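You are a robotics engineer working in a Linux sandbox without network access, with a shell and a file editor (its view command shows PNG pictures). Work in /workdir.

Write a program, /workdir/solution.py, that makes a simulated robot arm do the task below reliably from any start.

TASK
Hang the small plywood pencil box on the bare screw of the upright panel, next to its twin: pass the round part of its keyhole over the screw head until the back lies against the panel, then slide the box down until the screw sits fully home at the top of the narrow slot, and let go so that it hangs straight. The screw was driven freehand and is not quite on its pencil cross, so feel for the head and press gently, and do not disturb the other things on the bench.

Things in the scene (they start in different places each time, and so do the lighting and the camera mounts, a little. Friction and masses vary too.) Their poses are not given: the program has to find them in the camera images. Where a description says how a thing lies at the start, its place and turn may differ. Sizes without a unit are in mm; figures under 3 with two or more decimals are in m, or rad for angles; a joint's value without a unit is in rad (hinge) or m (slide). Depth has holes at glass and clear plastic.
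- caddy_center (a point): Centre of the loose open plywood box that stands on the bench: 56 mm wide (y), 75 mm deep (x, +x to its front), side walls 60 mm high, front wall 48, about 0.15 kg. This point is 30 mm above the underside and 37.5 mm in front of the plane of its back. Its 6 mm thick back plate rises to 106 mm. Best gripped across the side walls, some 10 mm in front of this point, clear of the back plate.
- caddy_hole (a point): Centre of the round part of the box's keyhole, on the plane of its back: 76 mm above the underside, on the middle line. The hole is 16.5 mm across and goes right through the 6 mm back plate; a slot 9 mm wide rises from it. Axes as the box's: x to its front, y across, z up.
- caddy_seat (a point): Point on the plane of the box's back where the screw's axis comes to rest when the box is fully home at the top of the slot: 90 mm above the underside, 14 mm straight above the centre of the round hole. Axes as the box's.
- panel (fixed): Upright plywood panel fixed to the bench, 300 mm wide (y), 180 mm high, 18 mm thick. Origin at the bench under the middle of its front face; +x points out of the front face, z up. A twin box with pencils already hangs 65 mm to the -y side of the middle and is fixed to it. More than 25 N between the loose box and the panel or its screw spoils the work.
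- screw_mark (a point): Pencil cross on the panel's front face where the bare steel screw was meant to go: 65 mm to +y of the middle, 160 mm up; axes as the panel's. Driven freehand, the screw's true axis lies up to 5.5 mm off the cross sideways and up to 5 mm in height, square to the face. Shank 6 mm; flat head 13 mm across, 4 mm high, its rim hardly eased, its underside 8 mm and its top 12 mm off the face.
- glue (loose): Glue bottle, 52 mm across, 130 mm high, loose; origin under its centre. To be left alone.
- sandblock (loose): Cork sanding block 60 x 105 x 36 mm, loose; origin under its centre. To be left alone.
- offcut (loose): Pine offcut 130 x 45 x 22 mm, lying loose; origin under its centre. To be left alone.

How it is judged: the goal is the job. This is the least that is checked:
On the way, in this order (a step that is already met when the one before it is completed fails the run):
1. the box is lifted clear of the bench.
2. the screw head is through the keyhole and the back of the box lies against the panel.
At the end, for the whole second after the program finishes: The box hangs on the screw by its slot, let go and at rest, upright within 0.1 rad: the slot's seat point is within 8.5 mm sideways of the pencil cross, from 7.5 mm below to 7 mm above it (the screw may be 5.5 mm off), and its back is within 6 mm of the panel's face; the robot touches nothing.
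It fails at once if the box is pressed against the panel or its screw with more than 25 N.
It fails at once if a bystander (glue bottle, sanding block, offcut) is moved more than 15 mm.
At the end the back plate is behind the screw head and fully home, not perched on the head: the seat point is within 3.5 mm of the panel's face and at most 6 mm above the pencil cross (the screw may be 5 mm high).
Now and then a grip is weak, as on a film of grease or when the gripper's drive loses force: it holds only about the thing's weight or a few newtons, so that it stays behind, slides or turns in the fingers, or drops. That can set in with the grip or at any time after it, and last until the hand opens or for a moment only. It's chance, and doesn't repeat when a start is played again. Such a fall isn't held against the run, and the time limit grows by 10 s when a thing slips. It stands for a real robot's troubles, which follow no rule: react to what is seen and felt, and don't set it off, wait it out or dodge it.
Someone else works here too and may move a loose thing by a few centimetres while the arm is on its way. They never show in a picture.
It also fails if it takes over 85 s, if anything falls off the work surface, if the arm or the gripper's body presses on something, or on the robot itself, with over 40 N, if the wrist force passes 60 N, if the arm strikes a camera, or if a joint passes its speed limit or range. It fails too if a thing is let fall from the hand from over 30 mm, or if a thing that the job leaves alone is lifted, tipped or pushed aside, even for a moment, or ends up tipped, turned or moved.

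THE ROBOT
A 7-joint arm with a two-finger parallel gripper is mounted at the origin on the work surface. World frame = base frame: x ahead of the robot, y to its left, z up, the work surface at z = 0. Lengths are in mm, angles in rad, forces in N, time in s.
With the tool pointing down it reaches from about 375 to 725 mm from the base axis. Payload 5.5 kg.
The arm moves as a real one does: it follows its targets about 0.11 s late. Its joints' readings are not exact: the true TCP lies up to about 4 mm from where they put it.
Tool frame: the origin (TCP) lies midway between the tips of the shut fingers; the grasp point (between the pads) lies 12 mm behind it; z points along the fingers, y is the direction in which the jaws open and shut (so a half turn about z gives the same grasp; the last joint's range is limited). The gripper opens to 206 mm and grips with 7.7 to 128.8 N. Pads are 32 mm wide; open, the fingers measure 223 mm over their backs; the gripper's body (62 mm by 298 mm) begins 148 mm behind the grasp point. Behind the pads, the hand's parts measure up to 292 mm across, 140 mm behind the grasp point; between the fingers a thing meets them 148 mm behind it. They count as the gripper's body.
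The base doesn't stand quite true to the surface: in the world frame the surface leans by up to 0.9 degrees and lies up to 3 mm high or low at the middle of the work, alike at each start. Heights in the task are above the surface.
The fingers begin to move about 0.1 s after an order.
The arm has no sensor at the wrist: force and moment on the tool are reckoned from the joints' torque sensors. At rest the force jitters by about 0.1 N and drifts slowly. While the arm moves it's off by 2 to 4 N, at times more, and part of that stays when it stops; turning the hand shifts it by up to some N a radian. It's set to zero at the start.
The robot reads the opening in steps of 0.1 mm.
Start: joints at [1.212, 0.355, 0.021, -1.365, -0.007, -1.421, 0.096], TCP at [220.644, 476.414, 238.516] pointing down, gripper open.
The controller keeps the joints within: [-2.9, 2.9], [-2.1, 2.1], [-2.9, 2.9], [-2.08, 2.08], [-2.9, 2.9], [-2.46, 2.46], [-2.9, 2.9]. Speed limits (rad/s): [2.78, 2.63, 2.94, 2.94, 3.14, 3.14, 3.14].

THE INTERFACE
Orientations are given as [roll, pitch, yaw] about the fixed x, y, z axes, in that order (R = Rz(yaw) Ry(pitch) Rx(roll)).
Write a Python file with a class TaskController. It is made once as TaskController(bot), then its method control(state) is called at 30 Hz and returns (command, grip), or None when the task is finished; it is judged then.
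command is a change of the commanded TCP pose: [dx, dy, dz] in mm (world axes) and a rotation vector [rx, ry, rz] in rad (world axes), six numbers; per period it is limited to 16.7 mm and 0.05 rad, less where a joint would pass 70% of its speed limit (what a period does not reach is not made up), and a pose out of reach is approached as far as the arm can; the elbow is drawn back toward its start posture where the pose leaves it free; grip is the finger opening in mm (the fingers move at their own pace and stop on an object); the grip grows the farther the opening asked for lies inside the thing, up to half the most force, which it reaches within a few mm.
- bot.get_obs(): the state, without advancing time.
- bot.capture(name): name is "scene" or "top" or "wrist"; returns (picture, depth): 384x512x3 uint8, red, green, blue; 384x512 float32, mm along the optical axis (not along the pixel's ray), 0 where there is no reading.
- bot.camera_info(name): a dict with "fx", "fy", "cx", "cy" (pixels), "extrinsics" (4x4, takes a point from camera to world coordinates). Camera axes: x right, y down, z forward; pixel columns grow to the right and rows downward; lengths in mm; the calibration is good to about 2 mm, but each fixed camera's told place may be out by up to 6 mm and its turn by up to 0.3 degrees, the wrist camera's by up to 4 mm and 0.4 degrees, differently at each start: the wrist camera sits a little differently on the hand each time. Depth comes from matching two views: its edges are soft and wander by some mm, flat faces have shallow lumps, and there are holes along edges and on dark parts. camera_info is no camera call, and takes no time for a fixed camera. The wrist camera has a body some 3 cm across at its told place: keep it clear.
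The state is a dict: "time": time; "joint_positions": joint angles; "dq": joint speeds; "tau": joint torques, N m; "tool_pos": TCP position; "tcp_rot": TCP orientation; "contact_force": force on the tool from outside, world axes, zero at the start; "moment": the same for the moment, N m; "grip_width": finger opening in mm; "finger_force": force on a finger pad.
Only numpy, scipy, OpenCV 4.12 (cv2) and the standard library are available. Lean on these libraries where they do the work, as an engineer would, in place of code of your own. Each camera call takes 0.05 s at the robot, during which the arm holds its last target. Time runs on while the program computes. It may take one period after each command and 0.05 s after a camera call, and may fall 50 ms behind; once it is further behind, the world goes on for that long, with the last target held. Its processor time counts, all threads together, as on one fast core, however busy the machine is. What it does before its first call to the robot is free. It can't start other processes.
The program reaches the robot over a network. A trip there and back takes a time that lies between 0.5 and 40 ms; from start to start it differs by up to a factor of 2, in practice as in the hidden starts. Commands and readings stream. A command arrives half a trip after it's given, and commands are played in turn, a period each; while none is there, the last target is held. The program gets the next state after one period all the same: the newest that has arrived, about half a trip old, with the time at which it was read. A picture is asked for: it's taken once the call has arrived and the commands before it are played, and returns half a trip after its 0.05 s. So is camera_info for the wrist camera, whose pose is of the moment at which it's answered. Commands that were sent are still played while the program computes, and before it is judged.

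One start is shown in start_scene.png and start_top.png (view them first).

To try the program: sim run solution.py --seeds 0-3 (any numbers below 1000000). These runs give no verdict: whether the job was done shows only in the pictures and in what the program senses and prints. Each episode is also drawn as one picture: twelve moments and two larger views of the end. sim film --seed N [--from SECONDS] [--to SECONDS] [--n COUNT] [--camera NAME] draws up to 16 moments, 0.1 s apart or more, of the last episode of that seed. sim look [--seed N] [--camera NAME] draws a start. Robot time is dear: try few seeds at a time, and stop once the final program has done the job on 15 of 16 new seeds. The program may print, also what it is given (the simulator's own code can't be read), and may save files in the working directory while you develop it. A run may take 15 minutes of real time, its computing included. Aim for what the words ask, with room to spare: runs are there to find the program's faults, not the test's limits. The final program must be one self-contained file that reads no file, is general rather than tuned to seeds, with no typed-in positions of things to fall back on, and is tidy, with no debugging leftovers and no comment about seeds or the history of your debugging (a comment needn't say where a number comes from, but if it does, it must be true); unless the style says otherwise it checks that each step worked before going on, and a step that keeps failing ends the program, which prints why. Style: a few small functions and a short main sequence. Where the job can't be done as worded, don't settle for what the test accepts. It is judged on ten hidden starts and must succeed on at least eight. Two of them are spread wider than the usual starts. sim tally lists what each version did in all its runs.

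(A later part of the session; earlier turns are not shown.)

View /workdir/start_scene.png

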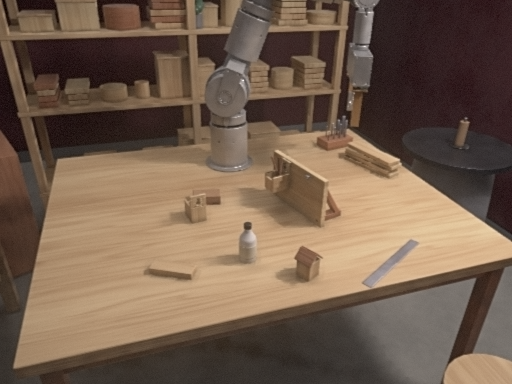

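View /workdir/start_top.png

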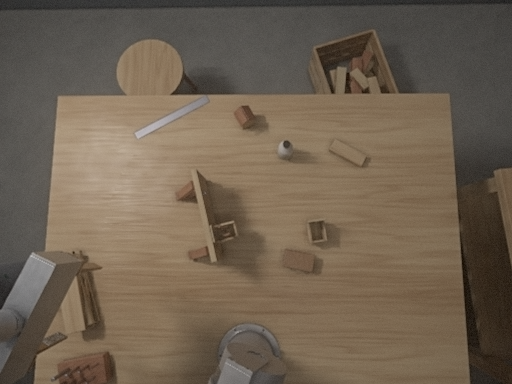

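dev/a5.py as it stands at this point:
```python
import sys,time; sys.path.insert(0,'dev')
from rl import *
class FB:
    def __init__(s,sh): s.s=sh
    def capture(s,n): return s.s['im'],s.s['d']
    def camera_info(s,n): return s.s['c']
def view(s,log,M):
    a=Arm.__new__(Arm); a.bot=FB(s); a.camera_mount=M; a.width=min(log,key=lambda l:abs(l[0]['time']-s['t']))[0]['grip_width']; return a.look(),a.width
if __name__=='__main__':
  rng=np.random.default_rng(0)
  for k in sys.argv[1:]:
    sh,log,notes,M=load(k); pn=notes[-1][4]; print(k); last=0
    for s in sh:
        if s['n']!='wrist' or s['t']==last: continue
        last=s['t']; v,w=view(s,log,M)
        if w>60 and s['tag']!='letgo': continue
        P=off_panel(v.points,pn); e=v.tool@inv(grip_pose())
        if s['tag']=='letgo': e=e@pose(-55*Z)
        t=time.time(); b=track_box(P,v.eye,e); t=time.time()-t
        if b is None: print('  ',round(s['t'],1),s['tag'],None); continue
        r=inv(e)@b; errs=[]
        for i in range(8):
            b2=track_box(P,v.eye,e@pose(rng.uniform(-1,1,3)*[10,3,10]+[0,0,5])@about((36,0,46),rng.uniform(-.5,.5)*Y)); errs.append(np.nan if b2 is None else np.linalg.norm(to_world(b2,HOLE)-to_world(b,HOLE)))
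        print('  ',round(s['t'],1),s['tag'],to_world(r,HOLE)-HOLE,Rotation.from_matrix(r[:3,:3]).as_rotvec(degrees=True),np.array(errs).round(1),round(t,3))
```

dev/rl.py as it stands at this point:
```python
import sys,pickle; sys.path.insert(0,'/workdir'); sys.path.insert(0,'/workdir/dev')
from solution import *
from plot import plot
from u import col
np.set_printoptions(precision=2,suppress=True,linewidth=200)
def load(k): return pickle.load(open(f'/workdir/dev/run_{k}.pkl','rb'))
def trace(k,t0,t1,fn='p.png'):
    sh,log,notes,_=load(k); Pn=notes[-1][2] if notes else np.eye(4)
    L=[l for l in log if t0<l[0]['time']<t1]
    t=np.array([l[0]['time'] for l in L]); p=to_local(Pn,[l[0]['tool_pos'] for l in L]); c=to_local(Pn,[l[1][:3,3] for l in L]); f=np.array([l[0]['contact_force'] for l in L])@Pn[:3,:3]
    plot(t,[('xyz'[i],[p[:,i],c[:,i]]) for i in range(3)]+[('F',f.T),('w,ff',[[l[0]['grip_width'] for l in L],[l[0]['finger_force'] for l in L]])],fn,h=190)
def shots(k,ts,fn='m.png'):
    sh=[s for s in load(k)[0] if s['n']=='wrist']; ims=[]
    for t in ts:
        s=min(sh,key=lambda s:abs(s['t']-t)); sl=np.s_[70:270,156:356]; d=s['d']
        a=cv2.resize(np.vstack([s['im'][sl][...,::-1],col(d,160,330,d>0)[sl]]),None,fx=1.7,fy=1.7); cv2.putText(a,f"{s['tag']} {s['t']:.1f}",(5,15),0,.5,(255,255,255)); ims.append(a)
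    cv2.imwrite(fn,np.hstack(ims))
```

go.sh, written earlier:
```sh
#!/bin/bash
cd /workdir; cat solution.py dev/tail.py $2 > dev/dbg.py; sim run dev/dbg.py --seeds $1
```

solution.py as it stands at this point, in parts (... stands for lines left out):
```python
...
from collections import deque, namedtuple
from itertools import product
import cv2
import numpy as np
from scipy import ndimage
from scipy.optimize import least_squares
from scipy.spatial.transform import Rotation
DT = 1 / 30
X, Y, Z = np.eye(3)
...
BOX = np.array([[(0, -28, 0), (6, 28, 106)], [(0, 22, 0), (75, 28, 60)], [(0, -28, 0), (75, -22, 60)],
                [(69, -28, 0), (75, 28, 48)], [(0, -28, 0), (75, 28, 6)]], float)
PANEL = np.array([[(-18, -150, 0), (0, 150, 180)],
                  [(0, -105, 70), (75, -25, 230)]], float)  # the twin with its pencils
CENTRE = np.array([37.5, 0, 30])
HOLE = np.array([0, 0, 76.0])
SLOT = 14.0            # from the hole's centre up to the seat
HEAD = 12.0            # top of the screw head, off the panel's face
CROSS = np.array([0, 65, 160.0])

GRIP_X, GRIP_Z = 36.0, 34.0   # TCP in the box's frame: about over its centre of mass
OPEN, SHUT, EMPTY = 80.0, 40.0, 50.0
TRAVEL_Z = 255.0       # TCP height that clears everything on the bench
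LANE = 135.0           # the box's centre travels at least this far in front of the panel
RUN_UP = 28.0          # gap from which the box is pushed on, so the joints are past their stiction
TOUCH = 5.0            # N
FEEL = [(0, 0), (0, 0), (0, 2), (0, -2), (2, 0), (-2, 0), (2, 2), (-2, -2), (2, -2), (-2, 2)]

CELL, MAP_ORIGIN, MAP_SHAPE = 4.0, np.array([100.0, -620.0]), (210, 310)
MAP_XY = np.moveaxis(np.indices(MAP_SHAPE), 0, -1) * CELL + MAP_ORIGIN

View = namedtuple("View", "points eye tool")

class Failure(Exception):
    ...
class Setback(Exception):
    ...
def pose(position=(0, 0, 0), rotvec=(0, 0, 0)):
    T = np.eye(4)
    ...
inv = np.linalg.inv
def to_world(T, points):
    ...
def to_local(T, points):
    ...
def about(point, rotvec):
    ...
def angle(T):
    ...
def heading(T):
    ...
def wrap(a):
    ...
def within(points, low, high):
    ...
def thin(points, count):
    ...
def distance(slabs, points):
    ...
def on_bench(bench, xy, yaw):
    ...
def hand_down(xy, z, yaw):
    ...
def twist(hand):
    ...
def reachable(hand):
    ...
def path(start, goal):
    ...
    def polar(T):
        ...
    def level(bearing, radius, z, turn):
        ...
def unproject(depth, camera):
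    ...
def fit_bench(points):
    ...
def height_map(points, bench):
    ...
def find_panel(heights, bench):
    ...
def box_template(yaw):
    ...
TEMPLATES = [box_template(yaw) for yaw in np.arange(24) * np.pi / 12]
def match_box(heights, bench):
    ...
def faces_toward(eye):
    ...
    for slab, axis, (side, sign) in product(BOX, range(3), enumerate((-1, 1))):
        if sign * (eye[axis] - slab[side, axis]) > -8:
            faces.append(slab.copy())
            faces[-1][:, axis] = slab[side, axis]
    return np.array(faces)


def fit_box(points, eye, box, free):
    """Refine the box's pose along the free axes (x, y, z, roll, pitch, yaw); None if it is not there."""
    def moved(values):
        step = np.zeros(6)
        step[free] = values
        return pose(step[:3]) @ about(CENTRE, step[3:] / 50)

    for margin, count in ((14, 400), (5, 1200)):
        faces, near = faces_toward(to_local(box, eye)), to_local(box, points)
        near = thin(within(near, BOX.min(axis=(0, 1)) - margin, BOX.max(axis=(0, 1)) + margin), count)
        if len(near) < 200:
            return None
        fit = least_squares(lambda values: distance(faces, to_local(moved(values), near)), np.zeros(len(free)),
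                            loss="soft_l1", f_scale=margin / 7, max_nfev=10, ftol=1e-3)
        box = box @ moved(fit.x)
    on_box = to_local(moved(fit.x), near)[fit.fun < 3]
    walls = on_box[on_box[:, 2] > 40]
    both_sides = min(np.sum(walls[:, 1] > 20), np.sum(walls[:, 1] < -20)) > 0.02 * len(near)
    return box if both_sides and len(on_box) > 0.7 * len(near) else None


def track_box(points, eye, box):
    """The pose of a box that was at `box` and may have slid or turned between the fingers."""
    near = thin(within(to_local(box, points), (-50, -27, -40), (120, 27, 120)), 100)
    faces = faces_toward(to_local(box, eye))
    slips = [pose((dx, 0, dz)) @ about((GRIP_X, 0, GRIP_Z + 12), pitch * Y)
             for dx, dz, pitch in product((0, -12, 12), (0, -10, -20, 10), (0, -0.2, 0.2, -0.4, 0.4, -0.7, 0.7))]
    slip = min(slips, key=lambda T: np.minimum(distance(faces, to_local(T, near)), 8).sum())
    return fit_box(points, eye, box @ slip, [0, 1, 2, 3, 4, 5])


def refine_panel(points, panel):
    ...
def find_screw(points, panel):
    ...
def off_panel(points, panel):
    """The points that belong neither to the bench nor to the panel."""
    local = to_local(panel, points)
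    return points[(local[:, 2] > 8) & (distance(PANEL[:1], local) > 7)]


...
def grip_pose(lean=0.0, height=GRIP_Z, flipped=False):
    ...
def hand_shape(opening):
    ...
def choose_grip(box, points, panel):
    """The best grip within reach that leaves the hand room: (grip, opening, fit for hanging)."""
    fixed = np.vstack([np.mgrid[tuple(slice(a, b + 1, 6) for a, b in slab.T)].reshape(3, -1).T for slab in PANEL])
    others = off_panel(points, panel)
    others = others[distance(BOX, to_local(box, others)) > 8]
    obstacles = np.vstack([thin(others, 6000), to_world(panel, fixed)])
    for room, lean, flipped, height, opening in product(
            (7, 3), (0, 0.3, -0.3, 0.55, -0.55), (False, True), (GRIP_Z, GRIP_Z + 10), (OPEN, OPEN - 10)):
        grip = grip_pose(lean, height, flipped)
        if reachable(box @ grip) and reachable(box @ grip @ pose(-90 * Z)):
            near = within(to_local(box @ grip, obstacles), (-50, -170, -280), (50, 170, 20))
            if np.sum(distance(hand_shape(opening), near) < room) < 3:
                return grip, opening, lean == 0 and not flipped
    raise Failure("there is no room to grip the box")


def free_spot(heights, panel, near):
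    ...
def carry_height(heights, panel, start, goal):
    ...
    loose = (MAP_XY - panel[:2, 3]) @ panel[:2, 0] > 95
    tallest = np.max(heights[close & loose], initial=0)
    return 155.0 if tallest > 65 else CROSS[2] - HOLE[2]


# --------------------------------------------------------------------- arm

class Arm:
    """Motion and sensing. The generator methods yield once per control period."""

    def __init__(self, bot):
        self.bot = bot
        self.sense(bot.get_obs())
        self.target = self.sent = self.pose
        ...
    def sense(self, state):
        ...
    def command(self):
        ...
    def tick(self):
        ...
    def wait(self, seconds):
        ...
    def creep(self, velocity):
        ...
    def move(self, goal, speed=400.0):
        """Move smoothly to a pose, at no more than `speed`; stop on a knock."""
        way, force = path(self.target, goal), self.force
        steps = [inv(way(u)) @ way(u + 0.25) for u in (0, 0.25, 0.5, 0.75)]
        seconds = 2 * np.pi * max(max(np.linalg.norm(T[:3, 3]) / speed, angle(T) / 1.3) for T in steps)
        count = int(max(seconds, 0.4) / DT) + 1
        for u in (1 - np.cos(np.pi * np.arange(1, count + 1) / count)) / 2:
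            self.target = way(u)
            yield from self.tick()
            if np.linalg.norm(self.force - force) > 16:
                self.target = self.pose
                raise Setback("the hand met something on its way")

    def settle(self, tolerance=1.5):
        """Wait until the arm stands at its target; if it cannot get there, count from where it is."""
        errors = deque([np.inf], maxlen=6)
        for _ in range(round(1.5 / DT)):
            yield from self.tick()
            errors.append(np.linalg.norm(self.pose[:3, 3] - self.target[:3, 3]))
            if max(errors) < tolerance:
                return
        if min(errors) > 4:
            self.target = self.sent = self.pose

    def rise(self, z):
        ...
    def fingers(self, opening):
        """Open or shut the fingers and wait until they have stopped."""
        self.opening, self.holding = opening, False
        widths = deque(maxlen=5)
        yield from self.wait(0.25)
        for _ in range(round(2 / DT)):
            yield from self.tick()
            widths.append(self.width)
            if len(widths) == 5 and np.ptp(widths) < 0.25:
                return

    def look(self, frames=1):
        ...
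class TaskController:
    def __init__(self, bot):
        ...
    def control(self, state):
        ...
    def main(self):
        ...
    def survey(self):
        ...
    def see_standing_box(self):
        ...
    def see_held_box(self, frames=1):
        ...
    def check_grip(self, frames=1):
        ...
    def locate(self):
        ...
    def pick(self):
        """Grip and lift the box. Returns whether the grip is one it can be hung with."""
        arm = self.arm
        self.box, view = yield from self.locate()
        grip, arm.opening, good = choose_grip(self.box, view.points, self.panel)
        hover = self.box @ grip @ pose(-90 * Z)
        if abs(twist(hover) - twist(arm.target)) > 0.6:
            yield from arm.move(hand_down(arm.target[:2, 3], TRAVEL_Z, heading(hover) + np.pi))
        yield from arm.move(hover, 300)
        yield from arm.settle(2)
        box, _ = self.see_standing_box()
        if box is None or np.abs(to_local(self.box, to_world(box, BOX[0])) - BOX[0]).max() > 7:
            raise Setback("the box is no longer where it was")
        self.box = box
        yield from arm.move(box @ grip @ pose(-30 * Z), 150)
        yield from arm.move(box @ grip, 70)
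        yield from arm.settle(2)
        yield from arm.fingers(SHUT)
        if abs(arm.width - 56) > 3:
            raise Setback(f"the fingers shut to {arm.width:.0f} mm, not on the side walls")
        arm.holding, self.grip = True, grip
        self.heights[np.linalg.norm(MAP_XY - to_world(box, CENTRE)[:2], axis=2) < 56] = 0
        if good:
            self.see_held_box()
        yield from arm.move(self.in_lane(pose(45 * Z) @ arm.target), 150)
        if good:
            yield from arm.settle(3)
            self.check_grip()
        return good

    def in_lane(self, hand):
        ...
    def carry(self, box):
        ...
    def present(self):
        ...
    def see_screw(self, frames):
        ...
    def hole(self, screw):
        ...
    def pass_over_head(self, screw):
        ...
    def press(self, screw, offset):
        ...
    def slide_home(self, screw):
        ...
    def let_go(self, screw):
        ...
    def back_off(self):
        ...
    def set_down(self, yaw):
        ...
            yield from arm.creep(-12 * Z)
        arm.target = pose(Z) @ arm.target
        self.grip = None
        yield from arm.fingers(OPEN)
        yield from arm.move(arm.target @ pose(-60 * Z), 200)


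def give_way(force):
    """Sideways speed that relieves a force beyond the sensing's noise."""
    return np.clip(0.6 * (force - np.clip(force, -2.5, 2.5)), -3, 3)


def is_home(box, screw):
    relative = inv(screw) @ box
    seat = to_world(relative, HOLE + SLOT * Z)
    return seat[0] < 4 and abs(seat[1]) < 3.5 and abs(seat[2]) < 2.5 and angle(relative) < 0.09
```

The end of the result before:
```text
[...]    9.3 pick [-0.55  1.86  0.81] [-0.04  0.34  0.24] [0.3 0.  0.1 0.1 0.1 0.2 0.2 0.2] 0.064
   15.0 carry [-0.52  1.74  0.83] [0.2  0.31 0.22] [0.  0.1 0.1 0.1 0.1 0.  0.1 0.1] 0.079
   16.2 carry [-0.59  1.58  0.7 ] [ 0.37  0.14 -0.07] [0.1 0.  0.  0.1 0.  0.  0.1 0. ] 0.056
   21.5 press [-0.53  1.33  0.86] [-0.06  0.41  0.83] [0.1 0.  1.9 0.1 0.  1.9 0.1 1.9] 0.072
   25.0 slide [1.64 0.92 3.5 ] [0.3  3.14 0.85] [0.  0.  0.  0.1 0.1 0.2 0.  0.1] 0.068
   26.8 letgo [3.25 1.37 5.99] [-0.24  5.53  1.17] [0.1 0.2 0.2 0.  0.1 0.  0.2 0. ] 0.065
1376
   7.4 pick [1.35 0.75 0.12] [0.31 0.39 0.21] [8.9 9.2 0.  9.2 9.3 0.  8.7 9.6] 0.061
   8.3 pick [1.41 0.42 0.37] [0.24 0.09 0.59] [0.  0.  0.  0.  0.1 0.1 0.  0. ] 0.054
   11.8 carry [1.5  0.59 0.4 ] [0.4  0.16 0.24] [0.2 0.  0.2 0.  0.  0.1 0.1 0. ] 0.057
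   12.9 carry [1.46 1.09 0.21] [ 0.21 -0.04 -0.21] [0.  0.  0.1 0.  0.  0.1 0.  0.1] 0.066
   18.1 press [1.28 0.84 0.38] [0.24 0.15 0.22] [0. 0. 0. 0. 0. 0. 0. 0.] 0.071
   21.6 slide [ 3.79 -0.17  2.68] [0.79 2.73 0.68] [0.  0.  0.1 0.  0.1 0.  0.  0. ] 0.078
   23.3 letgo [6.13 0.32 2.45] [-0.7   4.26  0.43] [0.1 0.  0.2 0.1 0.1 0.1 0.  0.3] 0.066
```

```bash
cd /workdir; sed -i 's/distance(PANEL\[:1\], local) > 7/distance(PANEL[:1], local) > HEAD + 2/; s/for margin, count in ((14, 400), (5, 1200)):/for margin, count, loss in ((14, 400, "soft_l1"), (5, 1200, "cauchy")):/; s/loss="soft_l1", f_scale/loss=loss, f_scale/' solution.py; OMP_NUM_THREADS=1 python3 dev/a5.py 76865 88339 94194 1376 | grep -v pick
```

```text
76865
   13.4 carry [-1.32 -1.59  2.41] [-0.12  0.45  0.24] [0.  0.1 0.1 0.1 0.1 0.1 0.  0. ] 0.063
   15.3 carry [-1.2  -1.51  2.42] [-0.04  0.46  0.27] [0.  0.1 0.  0.1 0.1 0.  0.  0. ] 0.053
   18.6 press [-1.57 -1.22  2.38] [ 0.12  0.33 -0.32] [2.4 2.5 2.4 2.4 2.5 2.4 0.  2.5] 0.05
   19.5 press [-1.27 -1.51  2.41] [-0.05  0.34  0.13] [0.1 0.  0.1 0.1 0.1 0.1 0.1 0.1] 0.057
   23.0 press [-1.38 -1.17  2.41] [-0.1   0.38 -0.36] [2.4 2.5 0.3 2.4 2.6 2.5 2.6 0.2] 0.056
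   24.0 press [-1.39 -1.37  2.5 ] [ 0.05  0.52 -0.06] [0.  0.  0.1 0.  0.  0.  0.1 0. ] 0.063
   29.5 press [-1.32 -1.36  2.81] [-0.26  0.77 -0.15] [0. 0. 0. 0. 0. 0. 0. 0.] 0.055
   31.9 slide [-0.95 -0.82  3.1 ] [-0.28  1.1  -0.5 ] [0. 0. 0. 0. 0. 0. 0. 0.] 0.077
88339
   23.4 carry [-0.28  2.1   0.09] [ 0.15 -0.04 -0.14] [0. 0. 0. 0. 0. 0. 0. 0.] 0.057
   24.8 carry [-0.34  1.73 -0.05] [ 0.16 -0.08  0.04] [0.  0.1 0.1 0.  0.  0.  0.1 0. ] 0.067
   29.9 press [-0.43  1.99 -0.04] [ 0.33 -0.11 -0.27] [0.  0.1 0.  0.  0.1 0.  0.  0. ] 0.064
   33.8 slide [-0.88  2.16 -0.36] [ 0.12 -0.51 -0.33] [0. 0. 0. 0. 0. 0. 0. 0.] 0.074
   35.5 letgo [0.58 2.54 1.26] [ 0.27  0.4  -0.6 ] [0.1 0.  0.1 0.1 0.  0.1 0.  0.1] 0.059
94194
   15.0 carry [-0.64  1.59  0.81] [0.29 0.26 0.36] [0.  0.1 0.1 0.1 0.1 0.  0.1 0.1] 0.071
   16.2 carry [-0.72  1.47  0.68] [ 0.45  0.07 -0.04] [0.2 0.  0.  0.1 0.1 0.  0.2 0.1] 0.053
   21.5 press [-0.64  1.11  1.3 ] [0.14 0.67 0.94] [0. 0. 0. 0. 0. 0. 0. 0.] 0.066
   25.0 slide [-0.51  0.99  1.53] [0.2  0.96 0.83] [0.1 0.  0.1 0.1 0.2 0.1 0.  0.2] 0.064
   26.8 letgo [0.62 1.34 3.68] [-0.08  2.76  0.91] [0.3 0.  0.1 0.  0.  0.  0.  0. ] 0.069
1376
   11.8 carry [1.41 0.53 0.37] [0.48 0.12 0.22] [0.1 0.  0.2 0.  0.  0.1 0.1 0. ] 0.056
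   12.9 carry [1.38 1.04 0.16] [ 0.28 -0.09 -0.21] [0.1 0.  0.1 0.  0.1 0.1 0.  0.1] 0.06
   18.1 press [0.8  0.85 0.2 ] [ 0.24 -0.19  0.16] [0. 0. 0. 0. 0. 0. 0. 0.] 0.06
   21.6 slide [ 0.71  0.31 -0.15] [ 0.39 -0.53  0.49] [0. 0. 0. 0. 0. 0. 0. 0.] 0.068
   23.3 letgo [3.14 0.84 0.09] [-0.21  1.34 -0.45] [0.1 0.1 0.  0.1 0.  0.2 0.1 0.2] 0.069
```

```bash
cd /workdir; python3 - <<'E'
s=open('solution.py').read()
s=s.replace('''            if np.linalg.norm(self.force - force) > 16:
''','''            if min(np.linalg.norm(self.force), np.linalg.norm(self.force - force)) > KNOCK:
''')
s=s.replace("TOUCH = 5.0            # N\n","TOUCH, KNOCK = 5.0, 15.0   # N\n")
s=s.replace('''    def settle(self''','''    def feel(self, direction, travel, speed=8.0):
        """Creep along a direction, giving way to the sides. Returns whether something stopped the hand."""
        zero, start = self.force, self.pose[:3, 3]
        for _ in range(round((travel / speed + 1) / DT)):
            force = self.force - zero
            if -force @ direction > TOUCH:
                self.target = pose(-0.12 * speed * direction) @ self.target
                return True
            if (self.pose[:3, 3] - start) @ direction > travel - 0.12 * speed:
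                break
            yield from self.creep(speed * direction + give_way(force - (force @ direction) * direction))
        return False

    def settle(self''')
s=s.replace('''        widths = deque(maxlen=5)
        yield from self.wait(0.25)''','''        widths = deque(maxlen=3)
        yield from self.wait(0.25)''').replace("len(widths) == 5","len(widths) == 3")
a=s.index('class TaskController')
gw=s[s.index('def give_way'):s.index('def is_home')]
s=s[:a]+'''def is_home(box, screw):
    relative = inv(screw) @ box
    seat = to_world(relative, HOLE + SLOT * Z)
    return seat[0] < 4.5 and abs(seat[1]) < 3.5 and -4.5 < seat[2] < 2.5 and angle(relative) < 0.1


class TaskController:
    def __init__(self, bot):
        self.bot, self.arm, self.steps = bot, Arm(bot), self.main()
        self.start = self.arm.pose
        self.bench = self.panel = self.heights = None
        self.screw = None  # frame on the screw's axis, at the panel's face
        self.box = None    # where the box was last known to be
        self.grip = None   # the hand in the box's frame, since it was last gripped

    def control(self, state):
        self.arm.sense(state)
        try:
            next(self.steps)
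        except StopIteration:
            return None
        except Failure as reason:
            print(f"Stopped: {reason}.")
            return None
        return self.arm.command()

    def main(self):
        self.survey()
        for _ in range(8):
            try:
                if (yield from self.recover()) or (yield from self.attempt()):
                    print("The box hangs on the screw.")
                    return
            except Setback as reason:
                print(f"Setback: {reason}.")
        raise Failure("too many setbacks")

    def attempt(self):
        if not (yield from self.pick()):
            yield from self.set_down(heading(self.panel))
            return False
        yield from self.present()
        yield from self.pass_over_head()
        yield from self.slide_home()
        return (yield from self.let_go())

    def recover(self):
        """Empty the hand after a setback. Returns whether the box turns out to hang as it should."""
        arm = self.arm
        if self.grip is None:
            return False
        if not arm.holding and self.at_screw():
            if (yield from self.let_go()):
                return True
            if self.grip is not None:
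                yield from self.close_on(self.box, grip_pose())
        if arm.holding:
            if self.at_screw():
                yield from self.unhook()
            yield from arm.move(self.in_lane(arm.target), 80)
            yield from self.set_down(heading(self.box))
        elif self.grip is not None:
            self.box, self.grip = arm.pose @ inv(self.grip), None
            yield from arm.fingers(OPEN)
        return False

    # Looking

    def survey(self):
        """Find the bench, the panel and the box in the top camera."""
        depth = self.bot.capture("top")[1]
        points = unproject(depth, self.bot.camera_info("top"))[depth > 0]
        self.bench = fit_bench(points)
        self.heights = height_map(points, self.bench)[0]
        self.panel = find_panel(self.heights, self.bench)
        self.box = match_box(self.heights, self.bench)

    def see_standing_box(self):
        """Measure the box on the bench with the wrist camera and bring the height map up to date."""
        view = self.arm.look()
        self.bench = fit_bench(view.points)
        heights, seen = height_map(view.points, self.bench)
        self.heights = np.where(seen, heights, self.heights)
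        rough = match_box(cv2.GaussianBlur(heights, (0, 0), 1), self.bench)
        points = off_panel(view.points, self.panel)
        return fit_box(points[to_local(rough, points)[:, 2] > 20], view.eye, rough, [0, 1, 5]), view

    def see_held_box(self, allowed, frames=1):
        """Measure the box in the hand, where it may have shifted by `allowed` mm at most."""
        view = self.arm.look(frames)
        expected = view.tool @ inv(self.grip)
        box = track_box(off_panel(view.points, self.panel), view.eye, expected)
        if box is None:
            raise Setback("the box does not sit in the fingers as it did")
        self.box, self.grip = box, inv(box) @ view.tool
        marks = np.array([HOLE, 75 * X])
        slip = np.linalg.norm(to_world(box, marks) - to_world(expected, marks), axis=1).max()
        if slip > allowed:
            raise Setback(f"the box has slipped {slip:.0f} mm in the fingers")
        return view

    def see_screw(self, frames):
        for _ in range(3):
            view = self.see_held_box(3.5, frames)
            self.panel = refine_panel(view.points, self.panel)
            self.screw = find_screw(view.points, self.panel)
            if self.screw is not None:
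                return
        raise Setback("the screw is not in the wrist picture")

    def hole(self):
        """Where the held box's round hole is now, in the screw's frame."""
        return to_local(self.screw, to_world(self.arm.pose @ inv(self.grip), HOLE))

    def at_screw(self):
        return self.screw is not None and (np.abs(self.hole()) < (HEAD + 3, 20, 80)).all()

    # Picking up and carrying

    def locate(self):
        """Look down on the box from travelling height."""
        for _ in range(2):
            centre = to_world(self.box, CENTRE)[:2]
            bearing = np.arctan2(centre[1], centre[0])
            yaw = bearing + np.clip(wrap(heading(self.box) + np.pi - bearing), -2.4, 2.4)
            above = centre - 45 * np.array([np.cos(yaw), np.sin(yaw)])
            yield from self.arm.rise(TRAVEL_Z)
            yield from self.arm.move(hand_down(above * min(1, 670 / np.linalg.norm(above)), TRAVEL_Z, yaw), 500)
            yield from self.arm.settle(4)
            box, view = self.see_standing_box()
            if box is not None:
                return box, view
            yield from self.arm.move(pose((TRAVEL_Z - self.start[2, 3]) * Z) @ self.start, 500)
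            yield from self.arm.settle(4)
            self.survey()
        raise Failure("the box is not seen standing on the bench")

    def pick(self):
        """Grip and lift the box. Returns whether the grip is one it can be hung with."""
        arm = self.arm
        box, view = yield from self.locate()
        for _ in range(4):
            grip, arm.opening, good = choose_grip(box, view.points, self.panel)
            hover = box @ grip @ pose(-HOVER * Z)
            if np.linalg.norm(hover[:3, 3] - arm.target[:3, 3]) < 8 and angle(inv(hover) @ arm.target) < 0.1:
                break
            if angle(inv(hover) @ arm.target) > 0.6:
                yield from arm.rise(TRAVEL_Z)
                yield from arm.move(hand_down(arm.target[:2, 3], TRAVEL_Z, heading(hover) + np.pi))
            yield from arm.move(hover, 300)
            yield from arm.settle(2.5)
            self.box = box
            box, view = self.see_standing_box()
            if box is None:
                raise Setback("the box is no longer where it was")
        else:
            raise Setback("the box does not stay in one place")
        yield from self.close_on(box, grip)
        self.heights[np.linalg.norm(MAP_XY - to_world(box, CENTRE)[:2], axis=2) < 56] = 0
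        yield from arm.move(self.in_lane(pose(45 * Z) @ arm.target), 150)
        if good:
            yield from arm.settle(3)
            self.see_held_box(9)
        return good

    def close_on(self, box, grip):
        arm = self.arm
        yield from arm.move(box @ grip @ pose(-35 * Z), 170)
        yield from arm.move(box @ grip, 70)
        yield from arm.settle(1.5)
        self.box, self.grip = box, grip
        yield from arm.fingers(SHUT)
        if abs(arm.width - 56) > 3:
            raise Setback(f"the fingers shut to {arm.width:.0f} mm, not on the side walls")
        arm.holding = True

    def in_lane(self, hand):
        """The hand's pose, moved out from the panel far enough to pass the twin."""
        short = LANE - to_local(self.panel, hand[:3, 3])[0]
        return pose(max(short, 0) * self.panel[:3, 0]) @ hand

    def carry(self, box):
        """Take the held box over the loose things to above the given pose."""
        arm, goal = self.arm, box @ self.grip
        z = to_world(self.panel, (0, 0, carry_height(self.heights, self.panel, arm.target, goal)))[2] + self.grip[2, 3]
        yield from arm.rise(z)
        yield from arm.move(pose((z - goal[2, 3]) * Z) @ goal, 280)

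    def set_down(self, yaw):
        """Stand the box on a free place, facing `yaw`, and let go."""
        arm = self.arm
        spot = free_spot(self.heights, self.panel, arm.target[:2, 3])
        self.box = on_bench(self.bench, spot, yaw) @ pose(-GRIP_X * X)
        goal = self.box @ self.grip
        if np.linalg.norm(spot - arm.target[:2, 3]) > 15 or angle(inv(goal) @ arm.target) > 0.5:
            yield from self.carry(self.box)
        yield from arm.move(pose(15 * Z) @ goal, 120)
        yield from arm.settle(2)
        yield from arm.feel(-Z, 25, 12)
        self.grip = None
        yield from arm.fingers(OPEN)
        yield from arm.move(arm.target @ pose(-60 * Z), 200)

    # Hanging

    def present(self):
        """Hold the box in front of the pencil cross and find the screw."""
        yield from self.carry(self.panel @ pose(CROSS - HOLE + (LANE - GRIP_X) * X))
        yield from self.arm.move(self.panel @ pose(CROSS - HOLE + 42 * X) @ self.grip, 150)
        yield from self.arm.settle(2.5)
        self.see_screw(2)

    def pass_over_head(self):
        """Aim the hole at the head and press until the back lies on the panel, feeling round if need be."""
        for offset in FEEL:
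            yield from self.arm.move(self.screw @ pose(np.r_[RUN_UP, offset] - HOLE) @ self.grip, 60)
            yield from self.arm.settle(1.2)
            self.see_screw(3)
            yield from self.arm.move(self.screw @ pose(np.r_[RUN_UP - 2, offset] - HOLE) @ self.grip, 20)
            yield from self.press(np.array(offset))
            felt = self.hole()[0]
            self.see_held_box(np.inf)
            if self.hole()[0] < 2.5:
                return
            if self.hole()[0] - felt > 3:
                raise Setback("the box gives way in the fingers")
            print(f"The box met the screw head {felt:.1f} mm off the panel.")
        raise Setback("the hole does not go over the screw head")

    def press(self, offset):
        """Creep toward the panel along the screw's axis until something is felt."""
        arm, axes = self.arm, self.screw[:3, :3]
        self.zero = arm.force
        for _ in range(round(9 / DT)):
            gap, error = self.hole()[0], offset - self.hole()[1:]
            force = (arm.force - self.zero) @ axes
            if force[0] > TOUCH or np.linalg.norm(force) > 2 * TOUCH or gap < -3:
                break
            if gap > HEAD + 3:
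                self.zero = self.zero + 0.15 * (arm.force - self.zero)
            if gap > HEAD:
                wait_for_aim = gap < HEAD + 3.5 and np.linalg.norm(error) > 0.7
                velocity = np.r_[-1.5 if wait_for_aim else -7, 1.3 * np.clip(error, -0.6, 0.6)]
            else:
                velocity = np.r_[-6, give_way(force[1:])]
            yield from arm.creep(axes @ velocity)
        arm.target = pose(0.7 * axes[:, 0]) @ arm.target
        yield from arm.wait(0.2)

    def slide_home(self):
        """Slide the box down the panel, lightly pressed on, until the top of the slot meets the screw."""
        arm, axes, start = self.arm, self.screw[:3, :3], self.hole()
        for _ in range(round(7 / DT)):
            hole, force = self.hole(), (arm.force - self.zero) @ axes
            if force[2] > min(TOUCH + 0.5 * max(force[0], 0), 2 * TOUCH) or hole[2] < -SLOT - 5:
                break
            lean = np.clip(0.4 * (force[0] - 3), -0.7 if hole[0] > start[0] - 1 else 0, 2)
            yield from arm.creep(axes @ (lean, give_way(force[1]), -7 if hole[2] > 4 - SLOT else -3.5))
        arm.target = pose(0.5 * axes[:, 2]) @ arm.target
        yield from arm.wait(0.2)
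        self.see_held_box(np.inf)
        behind_head = self.hole()[0] < 2.5 and self.hole()[2] < -SLOT / 2
        if not (is_home(self.box, self.screw) or behind_head):
            raise Setback("the box stopped short of home")

    def let_go(self):
        """Open the hand, lift it off and look. Returns whether the box hangs straight and fully home."""
        yield from self.arm.fingers(OPEN)
        hanging = self.screw @ pose(-HOLE - SLOT * Z)
        yield from self.arm.move(hanging @ grip_pose() @ pose(-55 * Z), 100)
        yield from self.arm.settle(2)
        view = self.arm.look(2)
        self.box = track_box(off_panel(view.points, self.panel), view.eye, hanging)
        if self.box is None:
            self.box, self.grip = hanging, None
        return self.grip is not None and is_home(self.box, self.screw)

    def unhook(self):
        """Bring the round hole back to the screw's axis and draw the box off."""
        axes = self.screw[:3, :3]
        if self.hole()[2] < -1:
            yield from self.arm.feel(axes[:, 2], -self.hole()[2])
        if (yield from self.arm.feel(axes[:, 0], HEAD + 6 - self.hole()[0])):
            self.arm.holding = False
            raise Setback("the box is caught on the screw")
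'''
s=s.replace("class Arm:",gw+"class Arm:")
s=s.replace("LANE = 135.0","HOVER = 105.0          # the last look at the standing box is from this far above the grip\nLANE = 135.0")
s=s.replace("box @ grip @ pose(-90 * Z)","box @ grip @ pose(-HOVER * Z)")
open('solution.py','w').write(s)

t=open('dev/tail.py').read()
t=t[:t.index('    def press')]+'''    def press(s, offset):
        screw=s.screw; s.w.stage='press'; s.notes.append(('press',_now[0],screw,s.grip,s.panel)); e=None
        for _ in _TC.press(s, offset):
            h=s.hole()
            if e is None and h[0]<12.3: e=h
            yield
        print('press: screw',to_local(s.panel,screw[:3,3])[1:],'entry',e,'end',s.hole())
    def slide_home(s):
        s.w.stage='slide'; g=s.notes[-1][3]
        try: yield from _TC.slide_home(s)
        finally: print('slid: felt',to_local(s.screw,to_world(s.arm.pose@inv(g),HOLE)),'F',(s.arm.force-s.zero)@s.screw[:3,:3])
        s.w.stage='letgo'
    def pick(s):
        s.w.stage='pick'; r=yield from _TC.pick(s); print('picked',r,s.box[:3,3],round(heading(s.box),2),'grip',s.grip[:3,3],'ff',round(s.log[-1][0]['finger_force'])); s.w.stage='carry'; return r
    def set_down(s,*a):
        s.w.stage='down'; yield from _TC.set_down(s,*a); print('set down',s.box[:3,3])
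_is_home=is_home
def is_home(box,screw):
    r=inv(screw)@box; print('  home?',to_world(r,(0,0,90)),round(angle(r),3)); return _is_home(box,screw)
'''
open('dev/tail.py','w').write(t)
open('dev/touch.py','w').write('''
_T2=TaskController
class TaskController(_T2):
    def slide_home(s):
        a=s.arm; ax=s.screw[:3,:3]; s.grip=s.notes[-1][3]
        yield from a.move(s.screw@pose(np.r_[1.3,0,0]-HOLE)@s.grip,20); yield from a.wait(.6)
        out=[]
        for d in (Z,Y,-Y):
            r=yield from a.feel(ax@d,9,3.5); out.append(s.hole()); 
            yield from a.move(s.screw@pose(np.r_[1.3,0,0]-HOLE)@s.grip,20); yield from a.wait(.6)
        print('TOUCH',*out)
        yield from a.feel(-ax[:,0],4,4)
        yield from _T2.slide_home(s)
''')
E
dev/go.sh 1-4 dev/touch.py
```

```text
seed 1: ran (15.69 s, 0.94 s of it while the program computed)
  peaks (forces smoothed over 0.04 s; joint_speed as a share of its limit): {'wrist_N': 1.94, 'joint_speed': 0.29}
  printed:
    [0.0] key 76865
    [14.1] Stopped: the box is not seen standing on the bench.
seed 2: ran (61.89 s, 2.73 s of it while the program computed)
  peaks (forces smoothed over 0.04 s; joint_speed as a share of its limit): {'wrist_N': 10.61, 'joint_speed': 0.39}; upsets: ['caddy was moved 19 mm at 16.3 s']
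  printed:
    [0.0] key 88339
    [22.0] Setback: the box has left the fingers.
    [29.2] picked True [ 536.07 -233.6    41.48] -2.71 grip [35.84 -1.89 33.83] ff 64
    [37.1] press: screw [ 57.59 162.3 ] entry None end [14.42 -0.32 -0.08]
    [37.1] The box met the screw head 14.4 mm off the panel.
    [44.2] press: screw [ 57.64 162.55] entry [12.18 -0.38 -0.01] end [-0.16  0.01 -0.05]
    [54.1] TOUCH [-0.09 -0.74  4.94] [1.01 4.97 0.28] [ 1.   -6.    0.65]
    [58.6]   home? [ 0.11  0.34 -2.19] 0.002
    [58.6] slid: felt [  0.13   0.04 -16.31] F [-0.91 -2.69 12.17]
    [60.3]   home? [ 2.33  0.02 -1.65] 0.028
    [60.3] The box hangs on the screw.
seed 3: ran (36.85 s, 1.33 s of it while the program computed)
  peaks (forces smoothed over 0.04 s; joint_speed as a share of its limit): {'wrist_N': 23.33, 'joint_speed': 0.31}; upsets: ['caddy was moved 25 mm at 2.7 s']
  printed:
    [0.0] key 1376
    [8.1] picked True [ 410.37 -164.64   46.65] -1.94 grip [34.79 -1.11 33.99] ff 64
    [18.5] press: screw [ 56.5  159.36] entry [12.21 -0.02  0.02] end [ 0.24 -0.02  0.  ]
    [28.2] TOUCH [0.84 0.23 5.52] [2.37 5.31 0.44] [ 1.02 -5.66  0.62]
    [33.5]   home? [-0.2   0.49 -1.66] 0.008
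    [33.5] slid: felt [  0.36   0.78 -15.73] F [ 8.38 -0.32 10.69]
    [35.3]   home? [ 2.34  0.05 -1.08] 0.031
    [35.3] The box hangs on the screw.
seed 4: ran (35.48 s, 1.32 s of it while the program computed)
  peaks (forces smoothed over 0.04 s; joint_speed as a share of its limit): {'wrist_N': 17.9, 'joint_speed': 0.4}
  printed:
    [0.0] key 77950
    [8.5] picked True [ 539.89 -120.6    40.57] -1.25 grip [35.91 -1.05 34.24] ff 64
    [17.4] press: screw [ 63.96 158.96] entry [12.15 -0.01 -0.04] end [ 0.41 -0.04 -0.11]
    [27.0] TOUCH [0.52 0.07 5.42] [ 0.33  5.16 -0.28] [ 0.45 -5.82  0.63]
    [32.1]   home? [ 0.62 -1.17 -1.76] 0.012
    [32.1] slid: felt [  0.6   -0.94 -16.06] F [ 4.25 -3.19 16.62]
    [33.9]   home? [ 1.96 -1.61 -1.59] 0.03
    [33.9] The box hangs on the screw.
seed 1 drawn, picture: /workdir/pics/film_28_1.png
seed 2 drawn, picture: /workdir/pics/film_28_2.png
seed 3 drawn, picture: /workdir/pics/film_28_3.png
seed 4 drawn, picture: /workdir/pics/film_28_4.png
4 run
```

```bash
cd /workdir; cat > dev/a6.py <<'E'
import sys,time; sys.path.insert(0,'dev')
from a5 import *
import solution
for k in sys.argv[1:]:
    sh,log,notes,M=load(k); print(k)
    s=sh[0]; P=unproject(s['d'],s['c'])[s['d']>0]; b=fit_bench(P); pn=find_panel(height_map(P,b)[0],b)
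    for s in sh:
        if s['n']!='wrist' or s['tag']!='pick': continue
        v,w=view(s,log,M)
        if w<60: continue
        b=fit_bench(v.points); H,seen=height_map(v.points,b); r=match_box(cv2.GaussianBlur(H,(0,0),1),b); P=off_panel(v.points,pn); P=P[to_local(r,P)[:,2]>20]
        B=fit_box(P,v.eye,r,[0,1,5])
        print('  ',round(s['t'],1),v.tool[:3,3],r[:3,3],round(heading(r),2),len(within(to_local(r,P),(-5,-33,0),(80,33,111))),None if B is None else (B[:3,3],round(heading(B),3)))
E
python3 dev/a6.py 76865 88339 1376 77950 94194
python3 -c "
import sys; sys.path.insert(0,'dev')
from rl import *
trace(88339,20,23,'p1.png'); trace(88339,33,45,'p2.png'); trace(77950,27,33,'p3.png')
cv2.imwrite('p.png',np.vstack([cv2.imread(f'p{i}.png')[[570,0,0][i-1]:[950,760,760][i-1]] for i in (1,2,3)]))"
```

View /workdir/p.png

```text
76865
   3.9 [ 522.56 -275.32  253.97] [ 596.22 -293.7    -3.5 ] 2.88 846 None
   10.7 [ 523.45 -275.21  253.96] [ 596.22 -293.7    -3.15] 2.88 837 None
88339
   3.6 [ 458.62 -260.77  254.35] [ 516.47 -217.25   -5.19] -2.62 716 None
   11.8 [ 534.69 -212.18  255.56] [ 524.47 -209.25   -4.75] -2.62 914 (array([ 522.87, -212.14,   -4.76]), np.float64(-2.703))
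   16.8 [ 493.26 -228.43  136.07] [ 532.47 -233.25   -4.3 ] -2.62 1844 (array([ 534.59, -233.36,   -4.32]), np.float64(-2.721))
   18.3 [ 501.64 -247.84  144.35] [ 532.47 -229.25   -4.62] -2.62 1668 (array([ 533.93, -231.82,   -4.64]), np.float64(-2.722))
   19.2 [ 501.78 -246.12  134.53] [ 532.47 -229.25   -4.27] -2.62 1892 (array([ 533.48, -231.58,   -4.29]), np.float64(-2.702))
   24.4 [ 458.52 -267.45  256.99] [ 536.47 -229.25   -4.58] -2.62 833 (array([ 535.87, -231.79,   -4.59]), np.float64(-2.703))
   25.6 [ 504.59 -246.98  133.52] [ 532.47 -229.25   -4.32] -2.62 1818 (array([ 534.45, -232.81,   -4.35]), np.float64(-2.706))
1376
   3.7 [ 391.1  -260.14  255.3 ] [ 405.71 -159.78    1.1 ] -1.83 973 (array([ 409.32, -160.85,    1.04]), np.float64(-1.932))
   5.1 [ 399.18 -194.33  140.99] [ 405.71 -163.78    0.77] -1.83 1718 (array([ 408.38, -163.19,    0.74]), np.float64(-1.946))
77950
   3.6 [ 560.9  -202.64  256.32] [ 542.3  -119.78   -4.88] -1.31 786 (array([ 538.88, -119.27,   -4.84]), np.float64(-1.264))
   5.0 [ 550.85 -154.48  133.35] [ 542.3  -123.78   -5.01] -1.31 1720 (array([ 538.02, -121.43,   -4.96]), np.float64(-1.249))
94194
   4.2 [661.16 -33.46 253.56] [ 648.   -109.5     1.35] 1.57 853 None
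   5.8 [649.73 -75.22 125.41] [ 648.   -109.5     1.04] 1.57 1821 (array([ 646.65, -112.39,    1.03]), np.float64(1.479))
```

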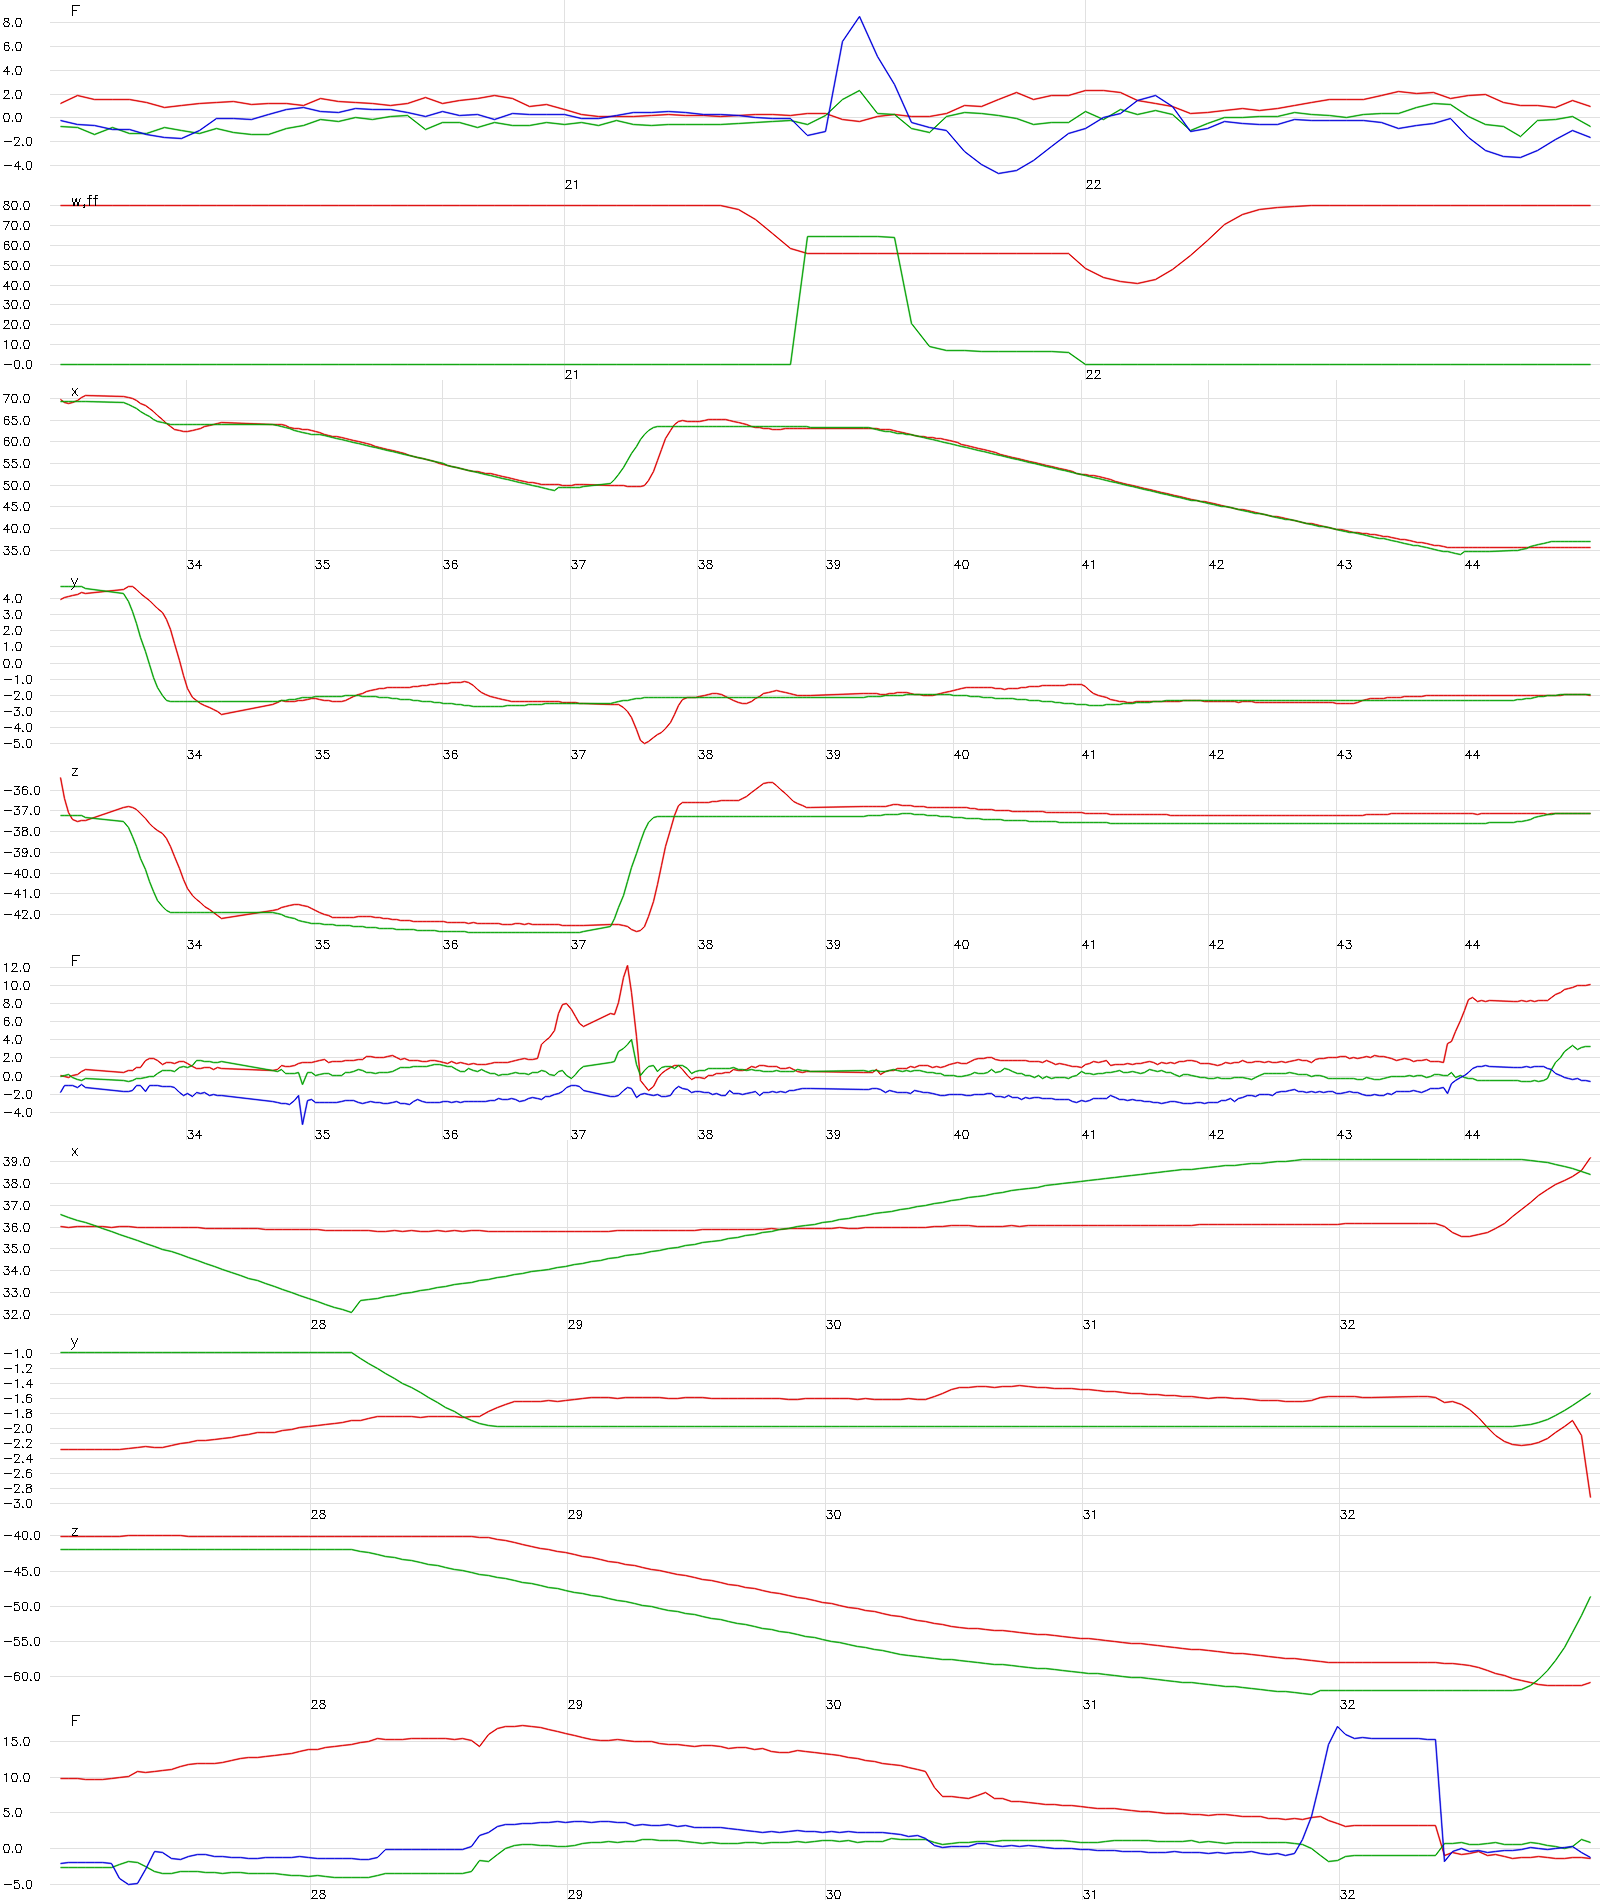

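```bash
cd /workdir; python3 -c "
import sys; sys.path.insert(0,'dev')
from a5 import *
trace(94194,16,26,'p1.png'); trace(88339,34,36,'p2.png')
cv2.imwrite('p.png',np.vstack([cv2.imread('p1.png')[:760],cv2.imread('p2.png')[570:]]))
for k,i in ((76865,1),(88339,1),(94194,1),(77950,1),(77950,2)):
    sh,log,notes,M=load(k); s=sh[0]; P=unproject(s['d'],s['c'])[s['d']>0]; b=fit_bench(P); pn=find_panel(height_map(P,b)[0],b)
    v,w=view(sh[i],log,M); b=fit_bench(v.points); H,seen=height_map(v.points,b); r=match_box(cv2.GaussianBlur(H,(0,0),1),b); P=off_panel(v.points,pn); P=P[to_local(r,P)[:,2]>20]
    src=open('solution.py').read(); src=src[src.index('def fit_box'):src.index('def track_box')].replace('    return box if both','    print(np.percentile(fit.fun,[50,70,90]),len(on_box)/len(near),np.sum(walls[:,1]>20)/len(near),np.sum(walls[:,1]<-20)/len(near),to_local(box,eye),fit.nfev,box[:3,3],heading(box))\n    return box if both'); exec(src); fit_box(P,v.eye,r,[0,1,5])
"
```

View /workdir/p.png

```text
[1.82 3.37 5.97] 0.6572769953051644 0.1784037558685446 0.12206572769953052 [ 16.85  -8.86 514.56] 5 [ 594.31 -295.4    -3.49] 2.8280347192884467
[1.97 3.21 5.91] 0.6766712141882674 0.2019099590723056 0.1432469304229195 [ 10.21  -6.53 516.92] 3 [ 518.86 -222.58   -5.24] -2.7286008743303496
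[2.07 3.38 5.73] 0.6589861751152074 0.19470046082949308 0.10944700460829493 [ 17.13 -15.2  509.72] 3 [ 647.3  -111.18    1.34] 1.5020400357346557
[1.6  2.88 5.33] 0.7092288242730721 0.1959544879898862 0.1529709228824273 [ 16.6  -13.34 518.58] 4 [ 538.88 -119.27   -4.84] -1.2640908225232421
[0.79 1.49 5.63] 0.7929465301478953 0.17406143344709898 0.15301478953356087 [-30.88  -4.07 396.09] 4 [ 538.02 -121.43   -4.96] -1.2485632566890819
```

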